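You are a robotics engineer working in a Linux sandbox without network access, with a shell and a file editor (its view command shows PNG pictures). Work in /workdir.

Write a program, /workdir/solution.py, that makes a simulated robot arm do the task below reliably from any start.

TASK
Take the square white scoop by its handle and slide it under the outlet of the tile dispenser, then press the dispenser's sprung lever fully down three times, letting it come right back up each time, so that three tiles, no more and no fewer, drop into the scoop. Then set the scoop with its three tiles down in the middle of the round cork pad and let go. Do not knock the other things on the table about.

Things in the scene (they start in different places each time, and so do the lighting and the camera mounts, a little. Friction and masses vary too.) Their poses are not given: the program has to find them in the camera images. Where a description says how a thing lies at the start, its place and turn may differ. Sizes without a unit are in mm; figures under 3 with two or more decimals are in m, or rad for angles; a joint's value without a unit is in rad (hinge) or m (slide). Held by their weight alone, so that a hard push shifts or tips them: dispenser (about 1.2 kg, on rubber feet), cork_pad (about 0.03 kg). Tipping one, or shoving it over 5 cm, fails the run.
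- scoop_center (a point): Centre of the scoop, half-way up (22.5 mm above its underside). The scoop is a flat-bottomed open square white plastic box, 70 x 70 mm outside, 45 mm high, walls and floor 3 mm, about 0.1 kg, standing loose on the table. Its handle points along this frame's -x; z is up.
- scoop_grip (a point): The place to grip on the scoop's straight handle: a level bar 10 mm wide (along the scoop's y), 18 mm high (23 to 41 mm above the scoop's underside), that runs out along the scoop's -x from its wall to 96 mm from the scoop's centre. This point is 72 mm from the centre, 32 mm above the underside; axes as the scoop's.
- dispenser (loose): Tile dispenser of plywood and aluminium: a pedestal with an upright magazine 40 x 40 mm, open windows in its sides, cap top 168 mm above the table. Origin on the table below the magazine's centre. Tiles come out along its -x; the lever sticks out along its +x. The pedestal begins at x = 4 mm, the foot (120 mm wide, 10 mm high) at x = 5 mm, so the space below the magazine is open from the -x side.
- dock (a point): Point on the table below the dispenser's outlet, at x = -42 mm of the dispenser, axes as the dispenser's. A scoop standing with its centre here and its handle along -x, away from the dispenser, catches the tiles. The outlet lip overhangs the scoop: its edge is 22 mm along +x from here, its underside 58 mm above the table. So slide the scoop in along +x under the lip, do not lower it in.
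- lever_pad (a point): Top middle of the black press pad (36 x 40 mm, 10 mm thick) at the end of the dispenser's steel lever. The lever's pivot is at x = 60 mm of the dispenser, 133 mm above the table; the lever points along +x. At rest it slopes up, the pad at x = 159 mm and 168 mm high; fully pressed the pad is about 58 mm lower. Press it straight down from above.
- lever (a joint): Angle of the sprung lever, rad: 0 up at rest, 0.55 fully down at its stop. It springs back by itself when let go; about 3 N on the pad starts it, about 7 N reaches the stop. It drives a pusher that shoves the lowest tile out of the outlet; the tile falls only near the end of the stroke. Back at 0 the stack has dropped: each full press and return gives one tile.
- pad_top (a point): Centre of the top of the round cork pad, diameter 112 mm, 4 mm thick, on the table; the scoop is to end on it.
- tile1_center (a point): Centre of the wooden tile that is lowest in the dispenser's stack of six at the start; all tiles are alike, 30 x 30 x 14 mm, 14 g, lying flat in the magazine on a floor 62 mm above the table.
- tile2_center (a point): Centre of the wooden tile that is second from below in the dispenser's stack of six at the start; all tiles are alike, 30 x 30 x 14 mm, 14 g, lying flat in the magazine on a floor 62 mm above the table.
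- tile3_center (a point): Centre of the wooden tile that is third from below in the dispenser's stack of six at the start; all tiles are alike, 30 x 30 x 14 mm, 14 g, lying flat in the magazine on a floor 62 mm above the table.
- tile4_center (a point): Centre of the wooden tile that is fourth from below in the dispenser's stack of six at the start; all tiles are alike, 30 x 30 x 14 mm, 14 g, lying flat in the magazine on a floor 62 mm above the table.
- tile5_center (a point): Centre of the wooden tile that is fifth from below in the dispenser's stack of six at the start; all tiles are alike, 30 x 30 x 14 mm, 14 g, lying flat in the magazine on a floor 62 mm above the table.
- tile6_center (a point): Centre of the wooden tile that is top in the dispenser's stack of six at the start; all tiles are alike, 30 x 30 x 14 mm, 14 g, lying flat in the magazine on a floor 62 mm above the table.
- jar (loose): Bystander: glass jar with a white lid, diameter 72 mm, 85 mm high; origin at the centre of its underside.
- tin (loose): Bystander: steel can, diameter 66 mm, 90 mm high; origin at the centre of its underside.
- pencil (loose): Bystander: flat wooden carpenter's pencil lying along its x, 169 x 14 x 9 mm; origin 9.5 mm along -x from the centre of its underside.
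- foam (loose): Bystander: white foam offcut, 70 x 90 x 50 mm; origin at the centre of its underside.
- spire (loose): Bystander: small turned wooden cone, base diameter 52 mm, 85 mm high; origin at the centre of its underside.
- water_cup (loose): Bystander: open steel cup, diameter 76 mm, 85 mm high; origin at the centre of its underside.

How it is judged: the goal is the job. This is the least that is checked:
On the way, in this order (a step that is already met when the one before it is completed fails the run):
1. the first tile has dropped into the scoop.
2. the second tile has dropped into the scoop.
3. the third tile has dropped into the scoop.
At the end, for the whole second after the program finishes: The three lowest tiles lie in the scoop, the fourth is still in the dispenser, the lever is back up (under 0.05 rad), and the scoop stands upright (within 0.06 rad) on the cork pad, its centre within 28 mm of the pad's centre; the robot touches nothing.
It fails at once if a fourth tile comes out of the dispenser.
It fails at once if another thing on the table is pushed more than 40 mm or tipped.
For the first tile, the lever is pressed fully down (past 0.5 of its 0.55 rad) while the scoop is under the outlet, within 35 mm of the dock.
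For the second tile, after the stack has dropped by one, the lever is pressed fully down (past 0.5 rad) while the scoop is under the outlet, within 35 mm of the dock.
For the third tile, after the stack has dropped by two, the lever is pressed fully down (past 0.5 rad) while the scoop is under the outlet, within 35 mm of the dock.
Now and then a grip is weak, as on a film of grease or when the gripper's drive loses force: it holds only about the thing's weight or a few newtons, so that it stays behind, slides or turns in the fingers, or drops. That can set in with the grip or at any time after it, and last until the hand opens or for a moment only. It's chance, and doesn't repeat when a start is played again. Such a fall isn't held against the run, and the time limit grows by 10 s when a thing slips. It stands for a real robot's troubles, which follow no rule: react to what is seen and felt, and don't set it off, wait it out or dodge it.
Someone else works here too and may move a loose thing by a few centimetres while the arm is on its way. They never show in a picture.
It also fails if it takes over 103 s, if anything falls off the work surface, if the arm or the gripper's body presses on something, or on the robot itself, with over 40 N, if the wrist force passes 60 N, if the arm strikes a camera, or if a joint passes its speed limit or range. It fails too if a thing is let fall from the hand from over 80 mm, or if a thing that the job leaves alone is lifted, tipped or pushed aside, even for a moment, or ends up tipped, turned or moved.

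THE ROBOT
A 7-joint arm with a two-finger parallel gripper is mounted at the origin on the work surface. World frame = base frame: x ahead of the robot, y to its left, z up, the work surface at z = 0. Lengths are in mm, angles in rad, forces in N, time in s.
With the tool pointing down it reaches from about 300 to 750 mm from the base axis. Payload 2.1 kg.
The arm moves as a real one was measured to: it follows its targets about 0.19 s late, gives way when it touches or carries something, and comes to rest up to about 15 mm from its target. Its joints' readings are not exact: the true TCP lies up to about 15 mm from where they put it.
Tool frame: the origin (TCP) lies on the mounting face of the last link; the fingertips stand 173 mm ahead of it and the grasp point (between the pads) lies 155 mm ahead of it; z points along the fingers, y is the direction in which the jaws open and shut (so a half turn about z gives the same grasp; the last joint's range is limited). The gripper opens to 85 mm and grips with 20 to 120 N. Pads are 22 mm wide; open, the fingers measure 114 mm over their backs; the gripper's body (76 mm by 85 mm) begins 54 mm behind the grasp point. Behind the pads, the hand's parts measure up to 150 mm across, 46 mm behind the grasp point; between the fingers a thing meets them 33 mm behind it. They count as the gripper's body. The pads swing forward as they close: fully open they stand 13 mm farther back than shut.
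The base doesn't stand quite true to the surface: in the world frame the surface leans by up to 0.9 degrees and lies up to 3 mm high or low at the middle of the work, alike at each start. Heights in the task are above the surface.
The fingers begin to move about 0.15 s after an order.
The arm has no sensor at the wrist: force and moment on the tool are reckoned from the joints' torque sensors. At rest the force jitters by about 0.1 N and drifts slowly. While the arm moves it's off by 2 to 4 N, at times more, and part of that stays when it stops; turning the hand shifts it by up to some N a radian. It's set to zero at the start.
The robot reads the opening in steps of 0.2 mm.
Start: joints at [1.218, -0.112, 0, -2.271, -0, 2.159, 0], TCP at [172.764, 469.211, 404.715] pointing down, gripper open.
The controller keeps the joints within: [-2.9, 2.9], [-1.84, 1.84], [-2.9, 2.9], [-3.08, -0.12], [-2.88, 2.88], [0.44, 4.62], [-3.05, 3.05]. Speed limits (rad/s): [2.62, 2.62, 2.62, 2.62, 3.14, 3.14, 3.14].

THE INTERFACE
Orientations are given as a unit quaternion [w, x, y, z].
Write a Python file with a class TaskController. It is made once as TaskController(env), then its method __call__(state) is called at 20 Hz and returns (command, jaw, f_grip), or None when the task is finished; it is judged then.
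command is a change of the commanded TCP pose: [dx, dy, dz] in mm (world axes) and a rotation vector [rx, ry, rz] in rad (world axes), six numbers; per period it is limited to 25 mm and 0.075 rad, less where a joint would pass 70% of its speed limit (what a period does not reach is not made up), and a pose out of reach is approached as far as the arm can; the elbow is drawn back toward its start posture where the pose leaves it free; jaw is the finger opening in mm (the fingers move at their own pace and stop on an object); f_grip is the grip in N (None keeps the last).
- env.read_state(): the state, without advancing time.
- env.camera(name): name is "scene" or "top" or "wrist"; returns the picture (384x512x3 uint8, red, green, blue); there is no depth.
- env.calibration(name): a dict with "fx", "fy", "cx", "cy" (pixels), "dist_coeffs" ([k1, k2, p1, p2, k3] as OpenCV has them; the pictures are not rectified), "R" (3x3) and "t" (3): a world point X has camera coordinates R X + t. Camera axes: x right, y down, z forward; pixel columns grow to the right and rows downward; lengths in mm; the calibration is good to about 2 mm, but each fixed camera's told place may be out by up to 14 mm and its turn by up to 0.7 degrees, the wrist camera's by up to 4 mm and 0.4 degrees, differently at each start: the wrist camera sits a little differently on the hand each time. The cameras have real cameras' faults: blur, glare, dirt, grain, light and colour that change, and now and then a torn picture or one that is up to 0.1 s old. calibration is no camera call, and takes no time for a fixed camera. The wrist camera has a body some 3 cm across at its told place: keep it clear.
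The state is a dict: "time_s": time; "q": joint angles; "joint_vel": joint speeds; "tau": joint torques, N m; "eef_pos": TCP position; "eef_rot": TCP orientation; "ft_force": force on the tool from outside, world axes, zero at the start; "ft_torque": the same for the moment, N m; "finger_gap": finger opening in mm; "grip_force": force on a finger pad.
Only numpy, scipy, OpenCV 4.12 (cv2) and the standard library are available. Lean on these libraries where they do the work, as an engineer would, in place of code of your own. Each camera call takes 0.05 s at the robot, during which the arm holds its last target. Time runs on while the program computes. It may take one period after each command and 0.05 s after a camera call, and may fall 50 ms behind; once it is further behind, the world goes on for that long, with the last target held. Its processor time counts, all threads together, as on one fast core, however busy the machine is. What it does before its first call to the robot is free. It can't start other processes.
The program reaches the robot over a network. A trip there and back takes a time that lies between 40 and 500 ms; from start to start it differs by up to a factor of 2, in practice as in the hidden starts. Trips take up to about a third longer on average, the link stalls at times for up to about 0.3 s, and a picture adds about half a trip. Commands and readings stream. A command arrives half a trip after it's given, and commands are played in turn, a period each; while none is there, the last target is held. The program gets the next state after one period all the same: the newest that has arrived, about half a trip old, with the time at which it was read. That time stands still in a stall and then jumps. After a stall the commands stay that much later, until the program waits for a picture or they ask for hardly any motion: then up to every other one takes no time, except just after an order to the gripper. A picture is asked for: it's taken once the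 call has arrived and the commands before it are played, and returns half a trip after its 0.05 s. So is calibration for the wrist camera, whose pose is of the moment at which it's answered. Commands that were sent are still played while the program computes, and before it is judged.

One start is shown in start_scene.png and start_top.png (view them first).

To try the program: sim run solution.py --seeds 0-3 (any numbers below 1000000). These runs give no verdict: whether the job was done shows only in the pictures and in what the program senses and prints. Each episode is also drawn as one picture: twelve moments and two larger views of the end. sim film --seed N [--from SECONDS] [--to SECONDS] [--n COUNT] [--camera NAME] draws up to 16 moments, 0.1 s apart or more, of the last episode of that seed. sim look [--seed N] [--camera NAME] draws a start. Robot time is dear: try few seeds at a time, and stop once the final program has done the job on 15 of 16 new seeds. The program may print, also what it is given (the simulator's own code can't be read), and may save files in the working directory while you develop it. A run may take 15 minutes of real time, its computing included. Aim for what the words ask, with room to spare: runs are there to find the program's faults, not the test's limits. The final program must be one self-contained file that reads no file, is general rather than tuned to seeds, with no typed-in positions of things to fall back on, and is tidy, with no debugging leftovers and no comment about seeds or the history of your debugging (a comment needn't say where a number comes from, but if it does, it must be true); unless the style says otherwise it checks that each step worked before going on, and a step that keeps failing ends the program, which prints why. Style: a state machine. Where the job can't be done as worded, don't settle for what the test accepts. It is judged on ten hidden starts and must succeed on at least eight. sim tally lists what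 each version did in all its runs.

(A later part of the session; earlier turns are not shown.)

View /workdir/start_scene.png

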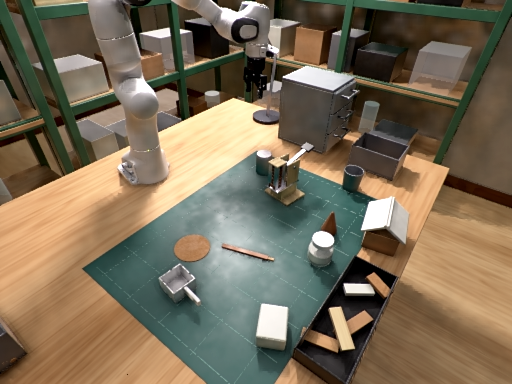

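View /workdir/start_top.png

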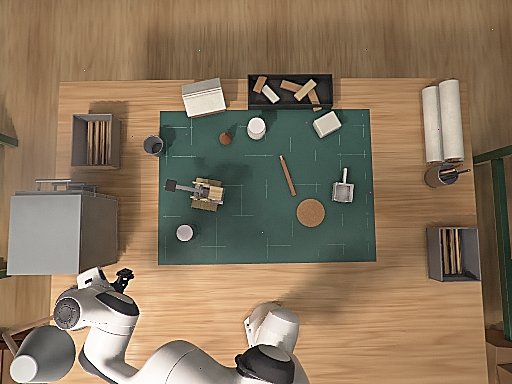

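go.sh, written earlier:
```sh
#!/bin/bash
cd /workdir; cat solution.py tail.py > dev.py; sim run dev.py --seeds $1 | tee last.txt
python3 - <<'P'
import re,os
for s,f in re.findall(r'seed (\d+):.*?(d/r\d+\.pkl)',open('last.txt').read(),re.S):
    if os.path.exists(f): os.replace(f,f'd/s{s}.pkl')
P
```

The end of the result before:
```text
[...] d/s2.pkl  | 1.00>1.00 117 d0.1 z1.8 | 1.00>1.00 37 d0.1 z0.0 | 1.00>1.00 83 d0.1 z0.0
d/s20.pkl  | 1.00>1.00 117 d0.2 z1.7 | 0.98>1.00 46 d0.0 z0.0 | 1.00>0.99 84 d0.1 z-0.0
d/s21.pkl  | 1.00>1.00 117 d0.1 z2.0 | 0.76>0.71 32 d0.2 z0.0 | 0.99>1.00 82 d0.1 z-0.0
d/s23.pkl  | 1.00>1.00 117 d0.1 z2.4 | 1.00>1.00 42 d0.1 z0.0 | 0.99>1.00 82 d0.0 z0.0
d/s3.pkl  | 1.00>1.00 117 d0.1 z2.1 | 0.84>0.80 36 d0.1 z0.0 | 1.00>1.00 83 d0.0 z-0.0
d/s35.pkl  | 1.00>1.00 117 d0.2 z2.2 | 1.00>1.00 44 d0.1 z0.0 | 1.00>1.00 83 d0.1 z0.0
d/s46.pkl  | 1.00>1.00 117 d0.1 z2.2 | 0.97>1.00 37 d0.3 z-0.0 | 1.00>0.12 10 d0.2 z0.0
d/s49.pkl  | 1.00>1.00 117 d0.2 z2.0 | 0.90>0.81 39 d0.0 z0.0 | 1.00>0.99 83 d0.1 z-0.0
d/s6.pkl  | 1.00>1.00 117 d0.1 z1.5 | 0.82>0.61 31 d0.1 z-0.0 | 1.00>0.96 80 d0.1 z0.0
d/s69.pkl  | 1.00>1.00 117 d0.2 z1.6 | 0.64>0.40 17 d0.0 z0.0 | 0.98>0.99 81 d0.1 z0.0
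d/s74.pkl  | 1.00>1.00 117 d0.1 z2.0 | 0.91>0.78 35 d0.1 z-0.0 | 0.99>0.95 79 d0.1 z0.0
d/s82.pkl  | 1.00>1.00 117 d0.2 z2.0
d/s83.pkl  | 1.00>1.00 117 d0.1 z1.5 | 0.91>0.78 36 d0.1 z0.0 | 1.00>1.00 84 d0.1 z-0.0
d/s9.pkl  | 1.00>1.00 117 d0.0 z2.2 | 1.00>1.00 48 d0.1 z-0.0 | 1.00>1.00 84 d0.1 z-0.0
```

```bash
cd /workdir; python3 - <<'E'
from ed import *
rep("        prior, weights = T,","        if isinstance(model[0], Disc):      # its turn cannot be seen\n            spread = (*spread[:5], 1e-4)\n        prior, weights = T,")
rep("STANDING = (","KNOWN_HEIGHT = (20, 20, 1.5, 1e-4, 1e-4, 0.2)\nSTANDING = (")
rep("54, 0, ON_TABLE)","54, 0, KNOWN_HEIGHT)");rep("60, 0, ON_TABLE)","60, 0, KNOWN_HEIGHT)")
between("    def choose_way_in","        room, self.docking",'''    def choose_way_in(self):
        """Choose how to reach the dock, after a closer look at the small things that are near."""
        dock = apply(self.dispenser, [(DOCK_X - 15, 0, 0)]) @ (1, 1j, 0)
        near = {name: model for name, model in (("pencil", PENCIL), ("spire", SPIRE))
                if clearance(dock, self.obstacles({name: model}))[0] < 70}
        if near:
            spot = apply(self.dispenser, (-85, 0, 400))
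            view = yield from self.look_from(self.arm.over(spot, coords(self.dispenser)[3]))
            for name, model in near.items():
                fit = view.locate(model, self.expected(name), 24, 0.07, KNOWN_HEIGHT)
                if trusted(fit, 0.5, 20):
                    self.first_seen[name] = fit.pose
''')
rep("Disc(25, 5, BROWN)","Disc(26, 0, BROWN)")
save()
E
cat > t7.py <<'E'
from show import *
import glob
for f in sorted(glob.glob('d/s*.pkl')):
    o=''
    for d in pickle.load(open(f,'rb'))['views']:
        for n,g,a,(T,su,pt) in d['fits']:
            if n=='CORK_PAD':
                v=mk(d); o+=' |'
                if len(d['fits'])>1: v.hide(SCOOP,d['fits'][0][3][0]); a=(*a[:2],KNOWN_HEIGHT)
                for m in ([Disc(56,0,WOOD)],CORK_PAD):
                    F=v.locate(m,g,*a); o+='  %.2f %d d%.1f z%+.1f'%(F.support,F.points,distance(T,F.pose),F.pose[2,3]-T[2,3])
    print(f,o[:150])
E
python3 t7.py
```

```text
d/s1.pkl  |  1.00 117 d0.0 z+0.1  1.00 117 d0.1 z+1.9 |  1.00 74 d0.1 z-0.2  1.00 74 d0.1 z+0.7 |  1.00 73 d0.1 z-0.5  1.00 73 d0.2 z+0.6
d/s10.pkl  |  1.00 117 d0.0 z+0.0  1.00 117 d0.0 z+2.6 |  1.00 51 d0.1 z+0.5  1.00 51 d0.1 z+1.0 |  1.00 83 d0.1 z+1.0  1.00 84 d0.1 z+2.1
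d/s1001.pkl  |  1.00 117 d0.0 z+0.1  1.00 117 d0.1 z+1.6
d/s1008.pkl 
d/s14.pkl  |  1.00 117 d0.0 z-0.1  1.00 117 d0.1 z+2.0 |  1.00 41 d0.1 z+1.0  1.00 41 d0.2 z+1.2 |  1.00 82 d0.0 z+1.1  1.00 82 d0.1 z+2.2
d/s2.pkl  |  1.00 117 d0.0 z+0.1  1.00 117 d0.1 z+1.8 |  1.00 39 d0.2 z+0.6  1.00 39 d0.1 z+0.6 |  1.00 83 d0.0 z-0.4  1.00 85 d0.1 z+0.6
d/s20.pkl  |  1.00 117 d0.0 z-0.1  1.00 117 d0.2 z+1.7 |  0.98 45 d0.0 z+0.3  1.00 46 d0.1 z+0.6 |  1.00 87 d0.1 z+0.8  1.00 87 d0.0 z+1.7
d/s21.pkl  |  1.00 117 d0.1 z-0.2  1.00 117 d0.1 z+1.9 |  1.00 48 d0.1 z+1.6  0.98 47 d0.1 z+1.9 |  1.00 85 d0.1 z+1.5  1.00 85 d0.2 z+2.5
d/s23.pkl  |  1.00 117 d0.0 z+0.2  1.00 117 d0.1 z+2.4 |  1.00 41 d0.2 z-1.0  1.00 42 d0.0 z-0.5 |  1.00 82 d0.0 z-0.5  1.00 84 d0.0 z+1.3
d/s3.pkl  |  1.00 117 d0.0 z+0.0  1.00 117 d0.1 z+1.9 |  1.00 45 d0.1 z+1.4  1.00 45 d0.2 z+1.6 |  1.00 84 d0.1 z+1.1  1.00 85 d0.1 z+2.0
d/s35.pkl  |  1.00 117 d0.1 z-0.1  1.00 117 d0.2 z+2.3 |  1.00 44 d0.0 z+0.0  1.00 44 d0.1 z+0.5 |  1.00 83 d0.1 z+0.7  1.00 83 d0.1 z+2.0
d/s46.pkl  |  1.00 117 d0.0 z-0.2  1.00 117 d0.0 z+2.2 |  1.00 35 d0.0 z+1.0  1.00 36 d0.2 z+1.2 |  1.00 83 d0.1 z+0.8  1.00 85 d0.1 z+2.0
d/s49.pkl  |  1.00 117 d0.0 z+0.2  1.00 117 d0.1 z+2.0 |  1.00 51 d0.1 z+1.0  1.00 51 d0.1 z+1.4 |  1.00 86 d0.1 z+1.1  1.00 87 d0.1 z+2.1
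d/s6.pkl  |  1.00 117 d0.0 z+0.2  1.00 117 d0.1 z+1.5 |  0.98 50 d0.2 z+1.4  1.00 50 d0.2 z+1.9 |  1.00 84 d0.1 z+1.5  1.00 84 d0.1 z+2.3
d/s69.pkl  |  1.00 117 d0.0 z-0.1  1.00 117 d0.2 z+1.5 |  0.96 43 d0.2 z+1.8  1.00 45 d0.1 z+2.2 |  0.99 83 d0.1 z+1.6  1.00 85 d0.0 z+2.4
d/s74.pkl  |  1.00 117 d0.1 z+0.2  1.00 117 d0.1 z+2.2 |  1.00 44 d0.1 z+1.1  1.00 45 d0.2 z+1.5 |  1.00 85 d0.1 z+1.9  1.00 85 d0.1 z+3.0
d/s82.pkl  |  1.00 117 d0.0 z-0.0  1.00 117 d0.2 z+2.0
d/s83.pkl  |  1.00 117 d0.1 z-0.1  1.00 117 d0.0 z+1.5 |  1.00 48 d0.1 z+1.2  1.00 49 d0.1 z+1.7 |  1.00 85 d0.0 z+0.8  1.00 85 d0.1 z+1.7
d/s9.pkl  |  1.00 117 d0.0 z+0.1  1.00 117 d0.1 z+2.1 |  1.00 48 d0.0 z+0.6  1.00 48 d0.1 z+0.8 |  1.00 84 d0.0 z+0.4  1.00 84 d0.0 z+1.3
```

```bash
cd /workdir; python3 - <<'E'
from ed import *
between("CORK_PAD = [","\nFOAM =","CORK_PAD = [Disc(56.3, 0, BROWN)]                       # origin on its top; colour bleeds a little")
save()
E
./go.sh 1001,1008,1,69; python3 sm.py 1001 1008 1 69; cp b.png a.png; python3 fin.py 1001 1008 1 69
```

View /workdir/a.png

View /workdir/b.png

```text
seed 1001: ran (77.48 s, 1.22 s of it while the program computed)
  peaks (forces smoothed over 0.04 s; joint_speed as a share of its limit): {'wrist_N': 15.29, 'joint_speed': 0.53}; upsets: ['scoop was moved 31 mm at 11.4 s']
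  printed:
    d/r218730632.pkl
     36.5 s    tile 1: stop felt True, new wood seen True
     44.9 s    tile 2: stop felt True, new wood seen True
     55.0 s    tile 3: stop felt True, new wood seen True
     60.3 s    the grip on the scoop gave way
     76.0 s  done: the scoop stands on the pad with 3 tiles
seed 1008: ran (71.28 s, 1.23 s of it while the program computed)
  peaks (forces smoothed over 0.04 s; joint_speed as a share of its limit): {'wrist_N': 14.38, 'joint_speed': 0.47}; upsets: ['scoop was moved 19 mm at 6.2 s']
  printed:
    d/r218730806.pkl
     34.4 s    tile 1: stop felt True, new wood seen True
     43.4 s    tile 2: stop felt True, new wood seen True
     53.1 s    tile 3: stop felt True, new wood seen True
     69.8 s  done: the scoop stands on the pad with 3 tiles
seed 1: ran (83.55 s, 1.27 s of it while the program computed)
  peaks (forces smoothed over 0.04 s; joint_speed as a share of its limit): {'wrist_N': 11.07, 'joint_speed': 0.41}
  printed:
    d/r218731741.pkl
     39.2 s    tile 1: stop felt True, new wood seen True
     47.5 s    tile 2: stop felt True, new wood seen True
     56.8 s    tile 3: stop felt True, new wood seen False
     61.9 s    the grip on the scoop gave way
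     64.5 s    the fingers met something on the way to the handle
     82.1 s  done: the scoop stands on the pad with 3 tiles
seed 69: ran (71.67 s, 1.4 s of it while the program computed)
  peaks (forces smoothed over 0.04 s; joint_speed as a share of its limit): {'wrist_N': 10.58, 'joint_speed': 0.39}; upsets: ['scoop was moved 24 mm at 9.5 s']
  printed:
    d/r218730794.pkl
     36.1 s    tile 1: stop felt True, new wood seen True
     45.7 s    tile 2: stop felt True, new wood seen True
     56.1 s    tile 3: stop felt True, new wood seen True
     70.2 s  done: the scoop stands on the pad with 3 tiles
seed 1 drawn, picture: /workdir/pics/film_34_1.png
seed 69 drawn, picture: /workdir/pics/film_34_69.png
seed 1001 drawn, picture: /workdir/pics/film_34_1001.png
seed 1008 drawn, picture: /workdir/pics/film_34_1008.png
4 run
1001 {'grasp:SCO': (0.77, 82), 'inspect_dock:DIS': (0.35, 32)} q4 -2.6 -0.92 q7 1.55 off 1.6
1008 {} q4 -2.87 -1.37 q7 2.78 off 2.6
1 {} q4 -2.64 -1.25 q7 1.9 off 2.1
69 {} q4 -2.52 -1.37 q7 1.5 off 2.0
```

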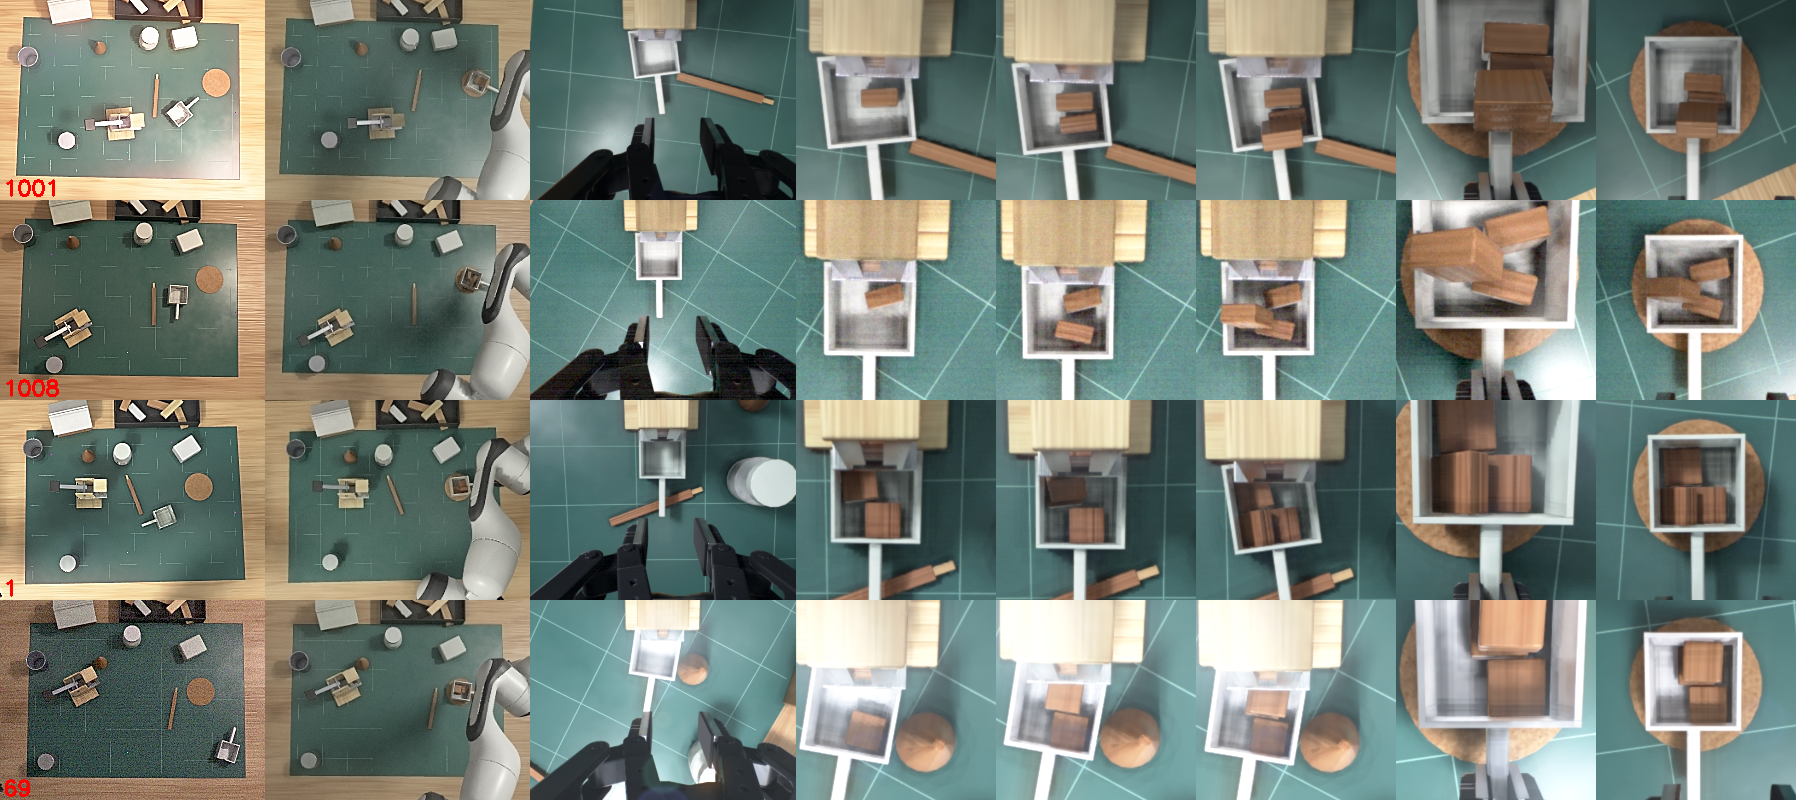

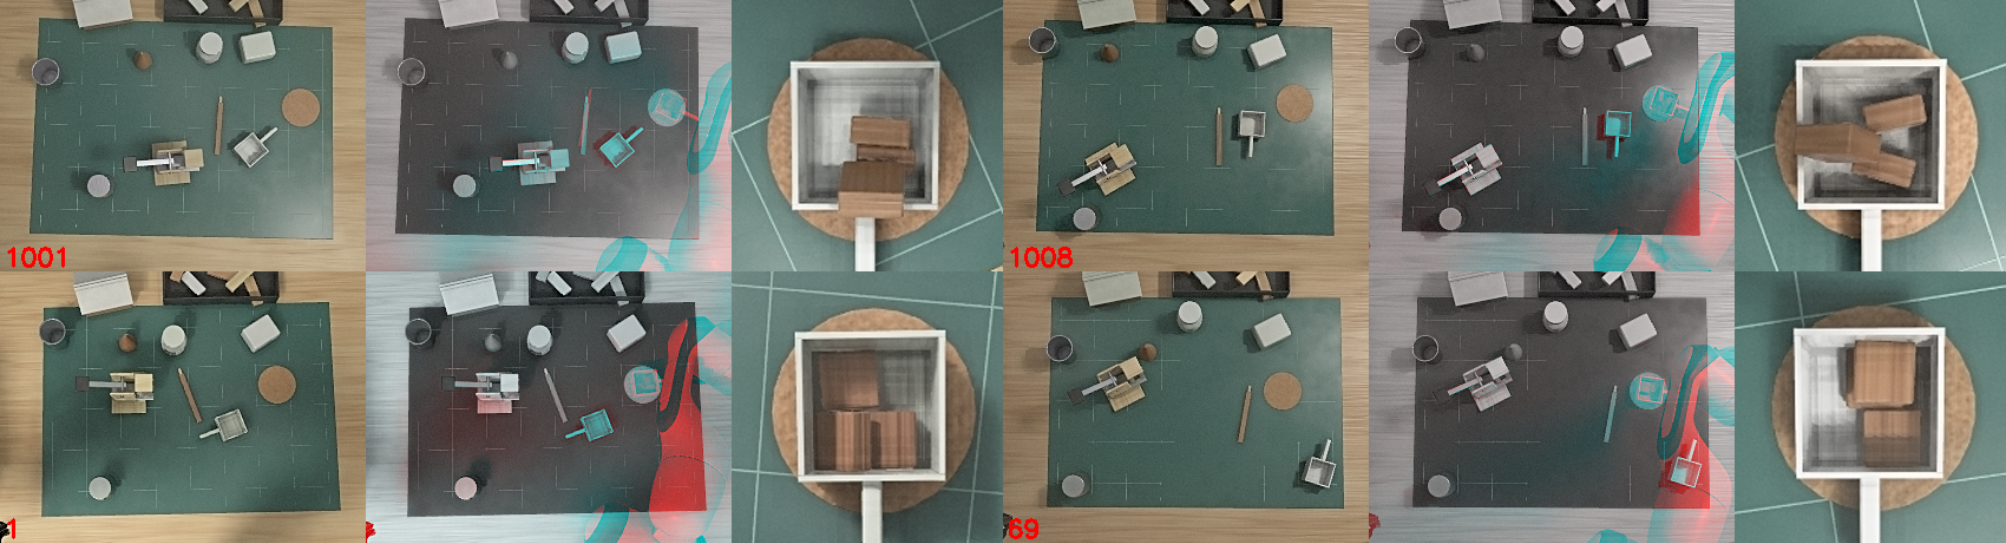

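```bash
cd /workdir; python3 show.py 1 57 72 | cut -c1-200; cp a.png b.png; python3 tr.py 1 59.8 64.8 3;  python3 show.py 1001 | cut -c1-1300; python3 tr.py 1001 22 28 4; python3 tr.py 1001 58.5 61 3; python3 - <<'E'
from show import *
import glob
def rim(v,T):
    t=np.arange(-30,31.); o=np.full_like(t,33.5); P=np.stack([np.c_[-o,t],np.c_[t,o],np.c_[t,-o]]); P=np.insert(P,2,45,axis=2)
    px=v.project(apply(T,P)); R,G,B=cv2.split(v.sample(cv2.GaussianBlur(v.rgb,(0,0),.8),px)); ok=v.sample(v.clear,px)>0; f=((R-G)/(R+G+10))[ok]
    return round(float(np.sort(f)[-6]-np.median(f)),3)
for f in sorted(glob.glob('d/s*.pkl')):
    print(f,[(d['st'][:9],rim(mk(d),d['fits'][0][3][0])) for d in pickle.load(open(f,'rb'))['views'] if d['st'] in('place','inspect_pad')])
E
```

View /workdir/a.png

View /workdir/b.png

```text
0.1 survey | 0.1 find_dispenser | 4.6 choose_way_in | 6.6 find_pad | 9.3 find_scoop | 12.0 grasp | 15.6 lift | 16.9 carry | 20.9 dock | 27.3 release | 27.9 back_off | 28.4 inspect_dock | 30.1 sight_le
58.8 grasp SCOOP [579.9  78.3   9.2] [ 1.562 -0.    -0.002] 0.89 97
63.6 grasp SCOOP [579.6  77.5   9. ] [ 1.553 -0.    -0.001] 0.89 94
66.5 inspect_dock DISPENSER [578.2 119.7   8. ] [1.56  0.002 0.003] 0.96 46
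66.5 inspect_dock SCOOP [575.9  82.1  10.5] [ 1.705  0.    -0.001] 0.97 100
68.4 grasp SCOOP [577.8  80.3   9. ] [ 1.708 -0.    -0.003] 0.87 92
59.84 grasp [-113.8   -1.2   42.6] [-113.6    1.8   48.3] b [ 8.4 -0.3  5.2] F [-8.4  9.2 -0.8] 35.0 0
59.97 grasp [-113.8   -1.2   42.6] [-113.5    1.    44.4] b [ 9.1 -0.4  5.2] F [-7.5  8.6 -0.9] 35.0 0
60.13 grasp [-113.8   -1.2   42.6] [-113.4   -1.1   44.9] b [ 9.2 -0.4  5.2] F [-9.1  8.4 -0.6] 35.0 0
60.27 grasp [-113.8   -1.2   42.6] [-113.3   -2.5   45.9] b [ 9.2 -0.4  5.2] F [-9.5  8.3 -1. ] 35.0 0
60.44 grasp [-113.8   -1.2   42.6] [-113.1   -3.    46.3] b [ 9.2 -0.4  5.2] F [-9.6  7.7 -1. ] 31.5 0
60.58 grasp [-113.8   -1.2   42.6] [-112.9   -3.1   46.4] b [ 9.2 -0.4  5.2] F [-9.6  7.6 -1.1] 10.5 0
60.74 lift [-114.3    0.5   45.3] [-112.9   -3.6   46.7] b [ 8.6 -0.7  4.2] F [-9.5  7.5 -0.8] 7.4 101
60.89 put_back [-115.5    5.1   46.1] [-112.8   -3.6   46.6] b [ 8.1 -0.9  3.7] F [-9.4  7.6 -0.4] 9.8 12
61.04 put_back [-115.5    5.    42.2] [-112.8   -3.6   46.6] b [ 8.1 -0.9  3.7] F [-9.5  8.1 -1.8] 9.8 9
61.19 put_back [-115.5    5.    38.8] [-113.3   -3.5   46.6] b [ 8.1 -0.9  3.7] F [-9.7  8.6 -0.8] 9.8 9
61.33 put_back [-115.5    5.    38.5] [-113.6   -3.4   46.5] b [ 8.1 -0.9  3.7] F [-9.1  8.2 -0.6] 9.8 9
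61.48 put_back [-115.5    5.    38.5] [-113.7   -3.3   46. ] b [ 8.1 -0.9  3.7] F [-9.5  7.8 -0.1] 9.8 9
61.62 put_back [-115.5    5.    38.5] [-113.9   -3.3   44.4] b [ 8.1 -0.9  3.7] F [-8.7  8.1  0.5] 9.8 9
61.77 put_back [-115.5    5.    38.5] [-114.    -3.3   43.2] b [ 8.1 -0.9  3.7] F [-8.9  8.2  0.9] 9.8 9
61.94 grasp [-115.5    5.    40.6] [-114.    -3.    42.7] b [ 7.5 -1.   3.3] F [-9.4  8.2  0.6] 20.6 0
62.09 grasp [-115.6    5.    59.3] [-113.9   -2.4   41.6] b [ 5.6 -1.4  2.8] F [-9.3  8.1  0.4] 35.0 0
62.23 grasp [-115.6    5.1   83.2] [-113.9   -2.2   41.2] b [ 3.7 -1.8  2.8] F [-8.7  8.3  0.5] 35.0 0
62.39 grasp [-115.6    5.1   90.5] [-114.6   -3.3   43.6] b [ 1.8 -2.1  2.8] F [-9.1  8.5 -2. ] 35.0 0
62.53 grasp [-115.6    5.1   90.5] [-114.7   -5.9   57.5] b [-0.1 -2.4  2.8] F [-9.1  7.5 -0.8] 35.0 0
62.68 grasp [-115.6    5.1   90.5] [-114.3   -7.5   80. ] b [-2.  -2.7  2.8] F [-8.2  8.1  0.8] 35.0 0
62.81 grasp [-115.6    5.1   90.5] [-114.4   -7.1   91.7] b [-3.9 -3.   2.7] F [-5.8  6.4 -0.3] 35.0 0
62.98 grasp [-115.6    5.1   90.5] [-114.6   -3.4   92.9] b [-5.8 -3.3  2. ] F [-5.4  7.4 -1.6] 35.0 0
63.14 grasp [-115.6    5.1   90.5] [-114.7    0.3   90.1] b [-7.3 -3.5  1.9] F [-6.1  7.4 -1.4] 35.0 0
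63.27 grasp [-115.6    5.    89.5] [-114.7    2.1   89.1] b [-8.1 -3.7  2.3] F [-5.6  7.8 -1.2] 35.0 0
63.73 grasp [-115.4    4.    80.6] [-115.5    4.9   87.8] b [-8.1 -3.8  2.7] F [-5.6  7.5 -1. ] 35.0 0
63.88 grasp [-115.2    2.6   68.6] [-115.5    5.    87.8] b [-8.1 -3.8  2.7] F [-5.3  7.9 -0.9] 35.0 0
64.03 grasp [-115.     1.3   56.7] [-115.3    7.7   85.7] b [-7.6 -3.8  2.7] F [-5.7  7.1 -1.3] 35.0 0
64.18 grasp [-114.7    0.    45.7] [-115.4   11.3   79.5] b [-6.  -3.9  2.9] F [-6.5  7.9  0.6] 35.0 0
64.32 grasp [-114.7   -0.4   42.4] [-116.3   11.8   70.2] b [-4.1 -3.7  3.2] F [-8.   6.1  1.7] 35.0 0
64.49 grasp [-114.7   -0.4   42.4] [-118.1   10.6   56. ] b [-2.2 -3.1  3.5] F [-7.6  5.8  4.6] 35.0 1
64.63 back_off [-114.7   -0.3   57.4] [-119.     9.1   51.2] b [-0.3 -2.   3.7] F [-10.5   7.5   9.8] 35.0 3
64.79 back_off [-114.8   -0.2   87.4] [-118.7    8.2   51.6] b [ 1.6 -1.   4. ] F [-10.4   7.6   8.7] 35.0 3
0.1 survey | 0.1 find_dispenser | 5.5 choose_way_in | 7.9 find_pad | 10.2 find_scoop | 13.0 grasp | 16.7 lift | 18.0 carry | 20.1 dock | 25.5 release | 25.9 back_off | 26.5 inspect_dock | 27.9 sight_lever | 29.9 press | 34.0 inspect_dock | 36.5   tile 1: stop felt True, new wood seen True | 36.5 sight_lever | 38.5 press | 42.5 inspect_dock | 44.9   tile 2: stop felt True, new wood seen True | 44.9 sight_lever | 46.9 press | 51.2 sight_lever | 52.9 inspect_dock | 55.0   tile 3: stop felt True, new wood seen True | 55.0 grasp | 59.0 lift | 59.3 put_back | 60.3   the grip on the scoop gave way | 60.3 grasp | 64.7 lift | 67.6 carry | 71.5 place | 73.6 release | 74.1 back_off | 74.6 inspect_pad | 76.0 done: the scoop stands on the pad with 3 tiles
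5.5 find_dispenser DISPENSER [451.2 -29.6   7.4] [ 1.688  0.037 -0.03 ] 0.97 214
7.9 choose_way_in PENCIL [ 548.2 -101.5    6.9] [ 3.094  0.    -0.   ] 0.87 103
10.2 find_pad CORK_PAD [ 604.4 -340.9   14.1] [-0. -0.  0.] 1.00 117
13.0 find_scoop SCOOP [ 494.  -162.1   10.3] [ 2.302 -0.001 -0.002] 0.92 122
14.9 grasp SCOOP [ 494.7 -163.1    9.1] [ 2.301 -0.001 -0.003] 0.89 95
18.0 lift SCOOP [ 502.7 -165.2   24.7] [ 2.313  0.011 -0.006] 0.88 57 grip [-72.109   2.905  41.586  -0.012  -0.002   0.003]
20.5 dock SCOOP [374.5 -95.5  31.3] [ 1.831  0.009 -0.009] 1.00 65 grip [-73.221   2.105  41.681  -0.014   0.004   0.002]
27.9 inspect_dock DISPENSER [459.  -60.4  -3.3] [1.84  0.    0.001] 0.35 32
27.9 inspect_dock SCOOP [438.1 -57.3   9.5] [ 1.819 -0.    -0.   ] 0.97 102
29.9 sight_lever DISPENSER [442.2 -19.4   5.5] [1.694 0.006 0.003] 0.90 123
36.5 inspect_dock DISPENSER [457.8 -60.4  -4.3] [1.83  0.006 0.003] 0.35 34
36.5 inspect_dock SCOOP [438.1 -57.    9.5] [ 1.813 -0.     0.001] 1.00 99
38.5 sight_lever DISPENSER [442.3 -18.7   5. ] [1.689 0.007 0.004] 0.94 130
44.9 inspect_dock DISPENSER [457.1 -60.   -2.6] [1.825 0.007 0.006] 0.35 35
44.9 inspect_dock SCOOP [437.7 -57.1   9.8] [ 1.815 -0.     0.001] 0.98 94
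46.9 sight_lever DISPENSER [442.  -18.5   5.1] [1.682 0.007 0.003] 0.92 127
52.9 sight_lever DISPENSER [442.2 -18.8   4.5] [1.665 0.009 0.001] 0.99 136
55.0 inspect_dock DISPENSER [440.8 -19.8   7.4] [1.667 0.009 0.001] 0.91 40
55.0 inspect_dock SCOOP [438.  -57.3   9.8] [ 1.816 -0.     0.001] 0.91 87
56.6 grasp SCOOP [438.6 -58.    7.7] [ 1.824 -0.001  0.   ] 0.79 85
62.0 grasp SCOOP [441.  -63.7   7.9] [ 1.823 -0.    -0.001] 0.77 82
67.6 lift SCOOP [389.4 -93.8  31.7] [ 1.826 -0.011 -0.014] 0.86 56 grip [-72.984   3.933  40.183  -0.013   0.009   0.003]
69.9 carry SCOOP [ 499.6 -270.4   25. ] [1.397 0.008 0.02 ] 0.86 56 grip [-72.822   2.149  40.714  -0.017   0.004   0.001]
71.8 place SCOOP [ 603.9 -337.6   32.3] [ 1.146 -0.017 -0.003] 0.89 58 grip [-72.518   1.721  41.503  -0.012   0.008   0.004]
71.8 place CORK_PAD [ 603.3 -344.9   14.8] [-0. -0.  0.] 1.00 42
76.0 inspect_pad SCOOP [ 601.8 -342.    18.1] [ 1.143 -0.    -0.   ] 0.91 115
76.0 inspect_pad CORK_PAD [ 602.8 -343.3   14.1] [ 0. -0.  0.] 1.00 84
22.00 dock [-142.1   54.4   45.7] [-143.    61.1   45.9] b [ 12.4 -12.3   0.5] F [ 1.3 -6.9 -3.2] 7.7 98
22.21 dock [-142.1   54.4   45.7] [-145.4   57.2   45.8] b [ 13.8 -11.2   0.6] F [ 1.5 -5.7 -2.4] 7.7 98
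22.40 dock [-142.1   54.4   45.7] [-146.5   54.7   46. ] b [14.1 -9.7  0.5] F [ 1.8 -5.4 -1.8] 7.7 98
22.61 dock [-142.1   54.4   45.7] [-145.8   52.7   45.8] b [13.6 -8.3  0.4] F [ 1.2 -5.3 -0.9] 7.7 98
22.81 dock [-139.6   50.1   45.7] [-144.6   51.7   45.7] b [12.7 -7.3  0.4] F [ 0.4 -5.5 -1.5] 7.7 98
23.01 dock [-135.6   43.1   45.7] [-143.4   51.    45.6] b [12.  -6.4  0.4] F [ 0.7 -5.7 -1.6] 7.7 97
23.20 dock [-131.6   36.2   45.7] [-140.5   47.6   46.2] b [11.6 -5.8  0.4] F [ 0.8 -6.8 -2. ] 7.7 97
23.41 dock [-127.6   29.3   45.7] [-136.7   41.4   47.3] b [11.2 -5.3 -0.1] F [ 1.6 -7.  -1.1] 7.7 97
23.61 dock [-123.6   22.4   45.7] [-132.8   35.4   47.5] b [10.8 -4.8 -0.7] F [ 1.9 -7.7 -1.5] 7.7 97
23.81 dock [-119.6   15.4   45.7] [-128.2   28.8   47.1] b [10.6 -4.5 -1.2] F [ 1.2 -7.8 -0.9] 7.7 98
24.01 dock [-115.6    8.5   45.7] [-123.6   22.    46.5] b [10.5 -4.4 -1.6] F [ 1.7 -8.1 -0.4] 7.7 98
24.20 dock [-111.7    1.6   45.7] [-119.4   15.5   45.9] b [10.5 -4.5 -1.7] F [ 2.3 -8.3 -1.8] 7.7 98
24.41 dock [-110.3   -0.7   45.7] [-115.     8.4   45.4] b [10.6 -4.6 -1.6] F [ 2.2 -8.5 -2. ] 7.7 98
24.61 dock [-110.3   -0.7   45.7] [-111.1    1.5   45.2] b [10.7 -4.7 -1.5] F [ 2.  -8.8 -2.2] 7.7 98
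24.81 dock [-110.3   -0.7   45.3] [-110.7   -1.8   45. ] b [10.6 -4.7 -1.3] F [ 1.3 -8.5 -2.3] 7.7 98
25.01 dock [-110.3   -0.7   39.8] [-110.7   -2.2   44.9] b [10.6 -4.7 -1.3] F [ 1.2 -8.2 -2.4] 7.7 98
25.22 dock [-110.3   -0.7   37.7] [-110.7   -2.1   44.6] b [10.6 -4.7 -1.3] F [ 1.4 -8.8 -1.2] 7.7 98
25.41 dock [-110.3   -0.7   37.7] [-110.7   -2.3   43.6] b [10.6 -4.7 -1.3] F [ 0.2 -9.6  3.8] 7.7 98
25.60 release [-110.3   -0.7   37.7] [-110.7   -2.3   43.6] b [10.6 -4.7 -1.3] F [ 0.4 -9.5  3.8] 7.7 98
25.78 release [-110.3   -0.7   37.7] [-110.7   -2.3   43.6] b [10.6 -4.7 -1.3] F [ 0.4 -9.7  3.7] 7.7 98
26.01 back_off [-110.3   -0.7   52.7] [-109.2    0.3   38.8] b [10.6 -4.7 -1.3] F [ 2.6 -8.9 -1. ] 35.0 0
26.20 back_off [-110.3   -0.7   92.7] [-108.7    1.2   36.7] b [10.6 -4.7 -1.3] F [ 1.4 -9.  -1.8] 35.0 0
26.40 back_off [-110.4   -0.7  107.7] [-110.    -3.1   43.7] b [10.6 -4.7 -1.3] F [ 0.6 -8.2 -3.8] 35.0 0
26.61 inspect_dock [-109.6   -3.1  133.2] [-109.3   -9.4   77.2] b [ 8.5 -5.2 -1.3] F [ 1.3 -7.7 -1. ] 35.0 0
26.79 inspect_dock [-108.    -8.4  190.8] [-109.3  -11.7  105.1] b [ 6.  -6.  -1.3] F [ 1.6 -7.4 -1.9] 35.0 0
27.01 inspect_dock [-107.2  -11.   219.3] [-108.4  -10.6  125.6] b [ 3.5 -6.8 -0.8] F [ 1.2 -6.7 -3.5] 35.0 0
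27.21 inspect_dock [-107.1  -11.1  220. ] [-107.1  -14.9  173.8] b [ 0.9 -7.7 -0.3] F [ 2.6 -7.5 -2.4] 35.0 0
27.40 inspect_dock [-107.1  -11.1  220. ] [-106.   -15.8  216.3] b [-1.3 -8.4  0. ] F [ 2.1 -6.2 -0.8] 35.0 0
27.61 inspect_dock [-107.1  -11.1  220. ] [-106.4  -13.5  225.1] b [-2.3 -8.9 -1.5] F [ 2.5 -6.6 -0.9] 35.0 0
58.64 grasp [-110.1   -4.1   41.1] [-108.4   -3.4   43.4] b [ 11.8 -10.2   0.6] F [ 1.9 -8.1 -0.8] 35.0 0
58.80 grasp [-110.1   -4.1   41.1] [-108.6   -4.4   43.6] b [ 11.8 -10.2   0.6] F [ 2.3 -8.2 -0.3] 35.0 0
58.94 grasp [-110.1   -4.1   41.1] [-108.5   -4.8   43.4] b [ 11.8 -10.2   0.6] F [ 2.2 -8.1 -0.6] 18.0 0
59.10 lift [-110.4   -3.7   42.9] [-108.7   -5.5   43.6] b [ 11.7 -10.4   0.1] F [ 2.5 -9.   0.2] 7.5 99
59.23 lift [-113.4    1.5   45.1] [-108.8   -5.5   43.6] b [ 11.3 -10.9  -0.2] F [ 2.  -8.4  0.2] 8.1 79
59.39 put_back [-113.4    1.5   42.5] [-108.7   -5.5   43.6] b [ 11.3 -10.9  -0.2] F [ 2.4 -8.5  0.3] 9.9 6
59.54 put_back [-113.3    1.5   39.1] [-110.2   -4.8   43.5] b [ 11.3 -10.9  -0.2] F [ 2.6 -7.1  0.4] 9.9 5
59.67 put_back [-113.3    1.5   38.8] [-113.3   -3.6   43.5] b [ 11.3 -10.9  -0.2] F [ 2.2 -7.3 -0.2] 9.9 5
59.85 put_back [-113.3    1.5   38.8] [-114.3   -3.    43.1] b [ 11.3 -10.9  -0.2] F [ 2.9 -7.6 -0.2] 9.9 5
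59.99 put_back [-113.3    1.5   38.8] [-113.5   -2.9   42. ] b [ 11.3 -10.9  -0.2] F [ 2.5 -7.3  0.3] 9.9 6
60.14 put_back [-113.3    1.5   38.8] [-113.1   -2.8   41.2] b [ 11.3 -10.9  -0.2] F [ 2.  -7.2  0.3] 9.9 6
60.28 put_back [-113.3    1.5   38.8] [-113.    -2.7   41. ] b [ 11.3 -10.9  -0.2] F [ 1.8 -7.2 -0.2] 18.2 0
60.44 grasp [-113.4    1.5   51.3] [-113.    -2.4   40.6] b [ 10.2 -11.1  -0.6] F [ 2.2 -7.4  0.1] 35.0 0
60.58 grasp [-113.7    1.6   77. ] [-113.1   -2.3   40.4] b [  9.2 -11.2  -0.6] F [ 2.  -7.6  0.4] 35.0 0
60.75 grasp [-113.8    1.6   90.5] [-113.8   -2.2   40.9] b [  8.2 -11.3  -0.6] F [ 1.9 -6.8 -0.7] 35.0 0
60.89 grasp [-113.8    1.6   90.8] [-115.1   -4.2   49.6] b [  6.9 -11.1  -0.6] F [ 1.6 -7.5 -2.3] 35.0 0
d/s1.pkl [('place', 0.005), ('inspect_p', 0.011)]
d/s10.pkl [('place', 0.0), ('inspect_p', 0.004)]
d/s1001.pkl [('place', 0.17), ('inspect_p', 0.131)]
d/s1008.pkl [('place', 0.169), ('inspect_p', 0.141)]
d/s14.pkl [('place', 0.001), ('inspect_p', 0.003)]
d/s2.pkl [('place', 0.001), ('inspect_p', 0.003)]
d/s20.pkl [('place', 0.001), ('inspect_p', 0.003)]
d/s21.pkl [('place', 0.001), ('inspect_p', 0.003)]
d/s23.pkl [('place', 0.0), ('inspect_p', 0.005)]
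d/s3.pkl [('place', 0.0), ('inspect_p', 0.002)]
d/s35.pkl [('place', 0.0), ('inspect_p', 0.005)]
d/s46.pkl [('place', 0.003), ('inspect_p', 0.006)]
d/s49.pkl [('place', 0.0), ('inspect_p', 0.005)]
d/s6.pkl [('place', 0.004), ('inspect_p', 0.012)]
d/s69.pkl [('place', 0.008), ('inspect_p', 0.002)]
d/s74.pkl [('place', 0.0), ('inspect_p', 0.005)]
d/s82.pkl []
d/s83.pkl [('place', 0.0), ('inspect_p', 0.003)]
d/s9.pkl [('place', 0.003), ('inspect_p', 0.007)]
```

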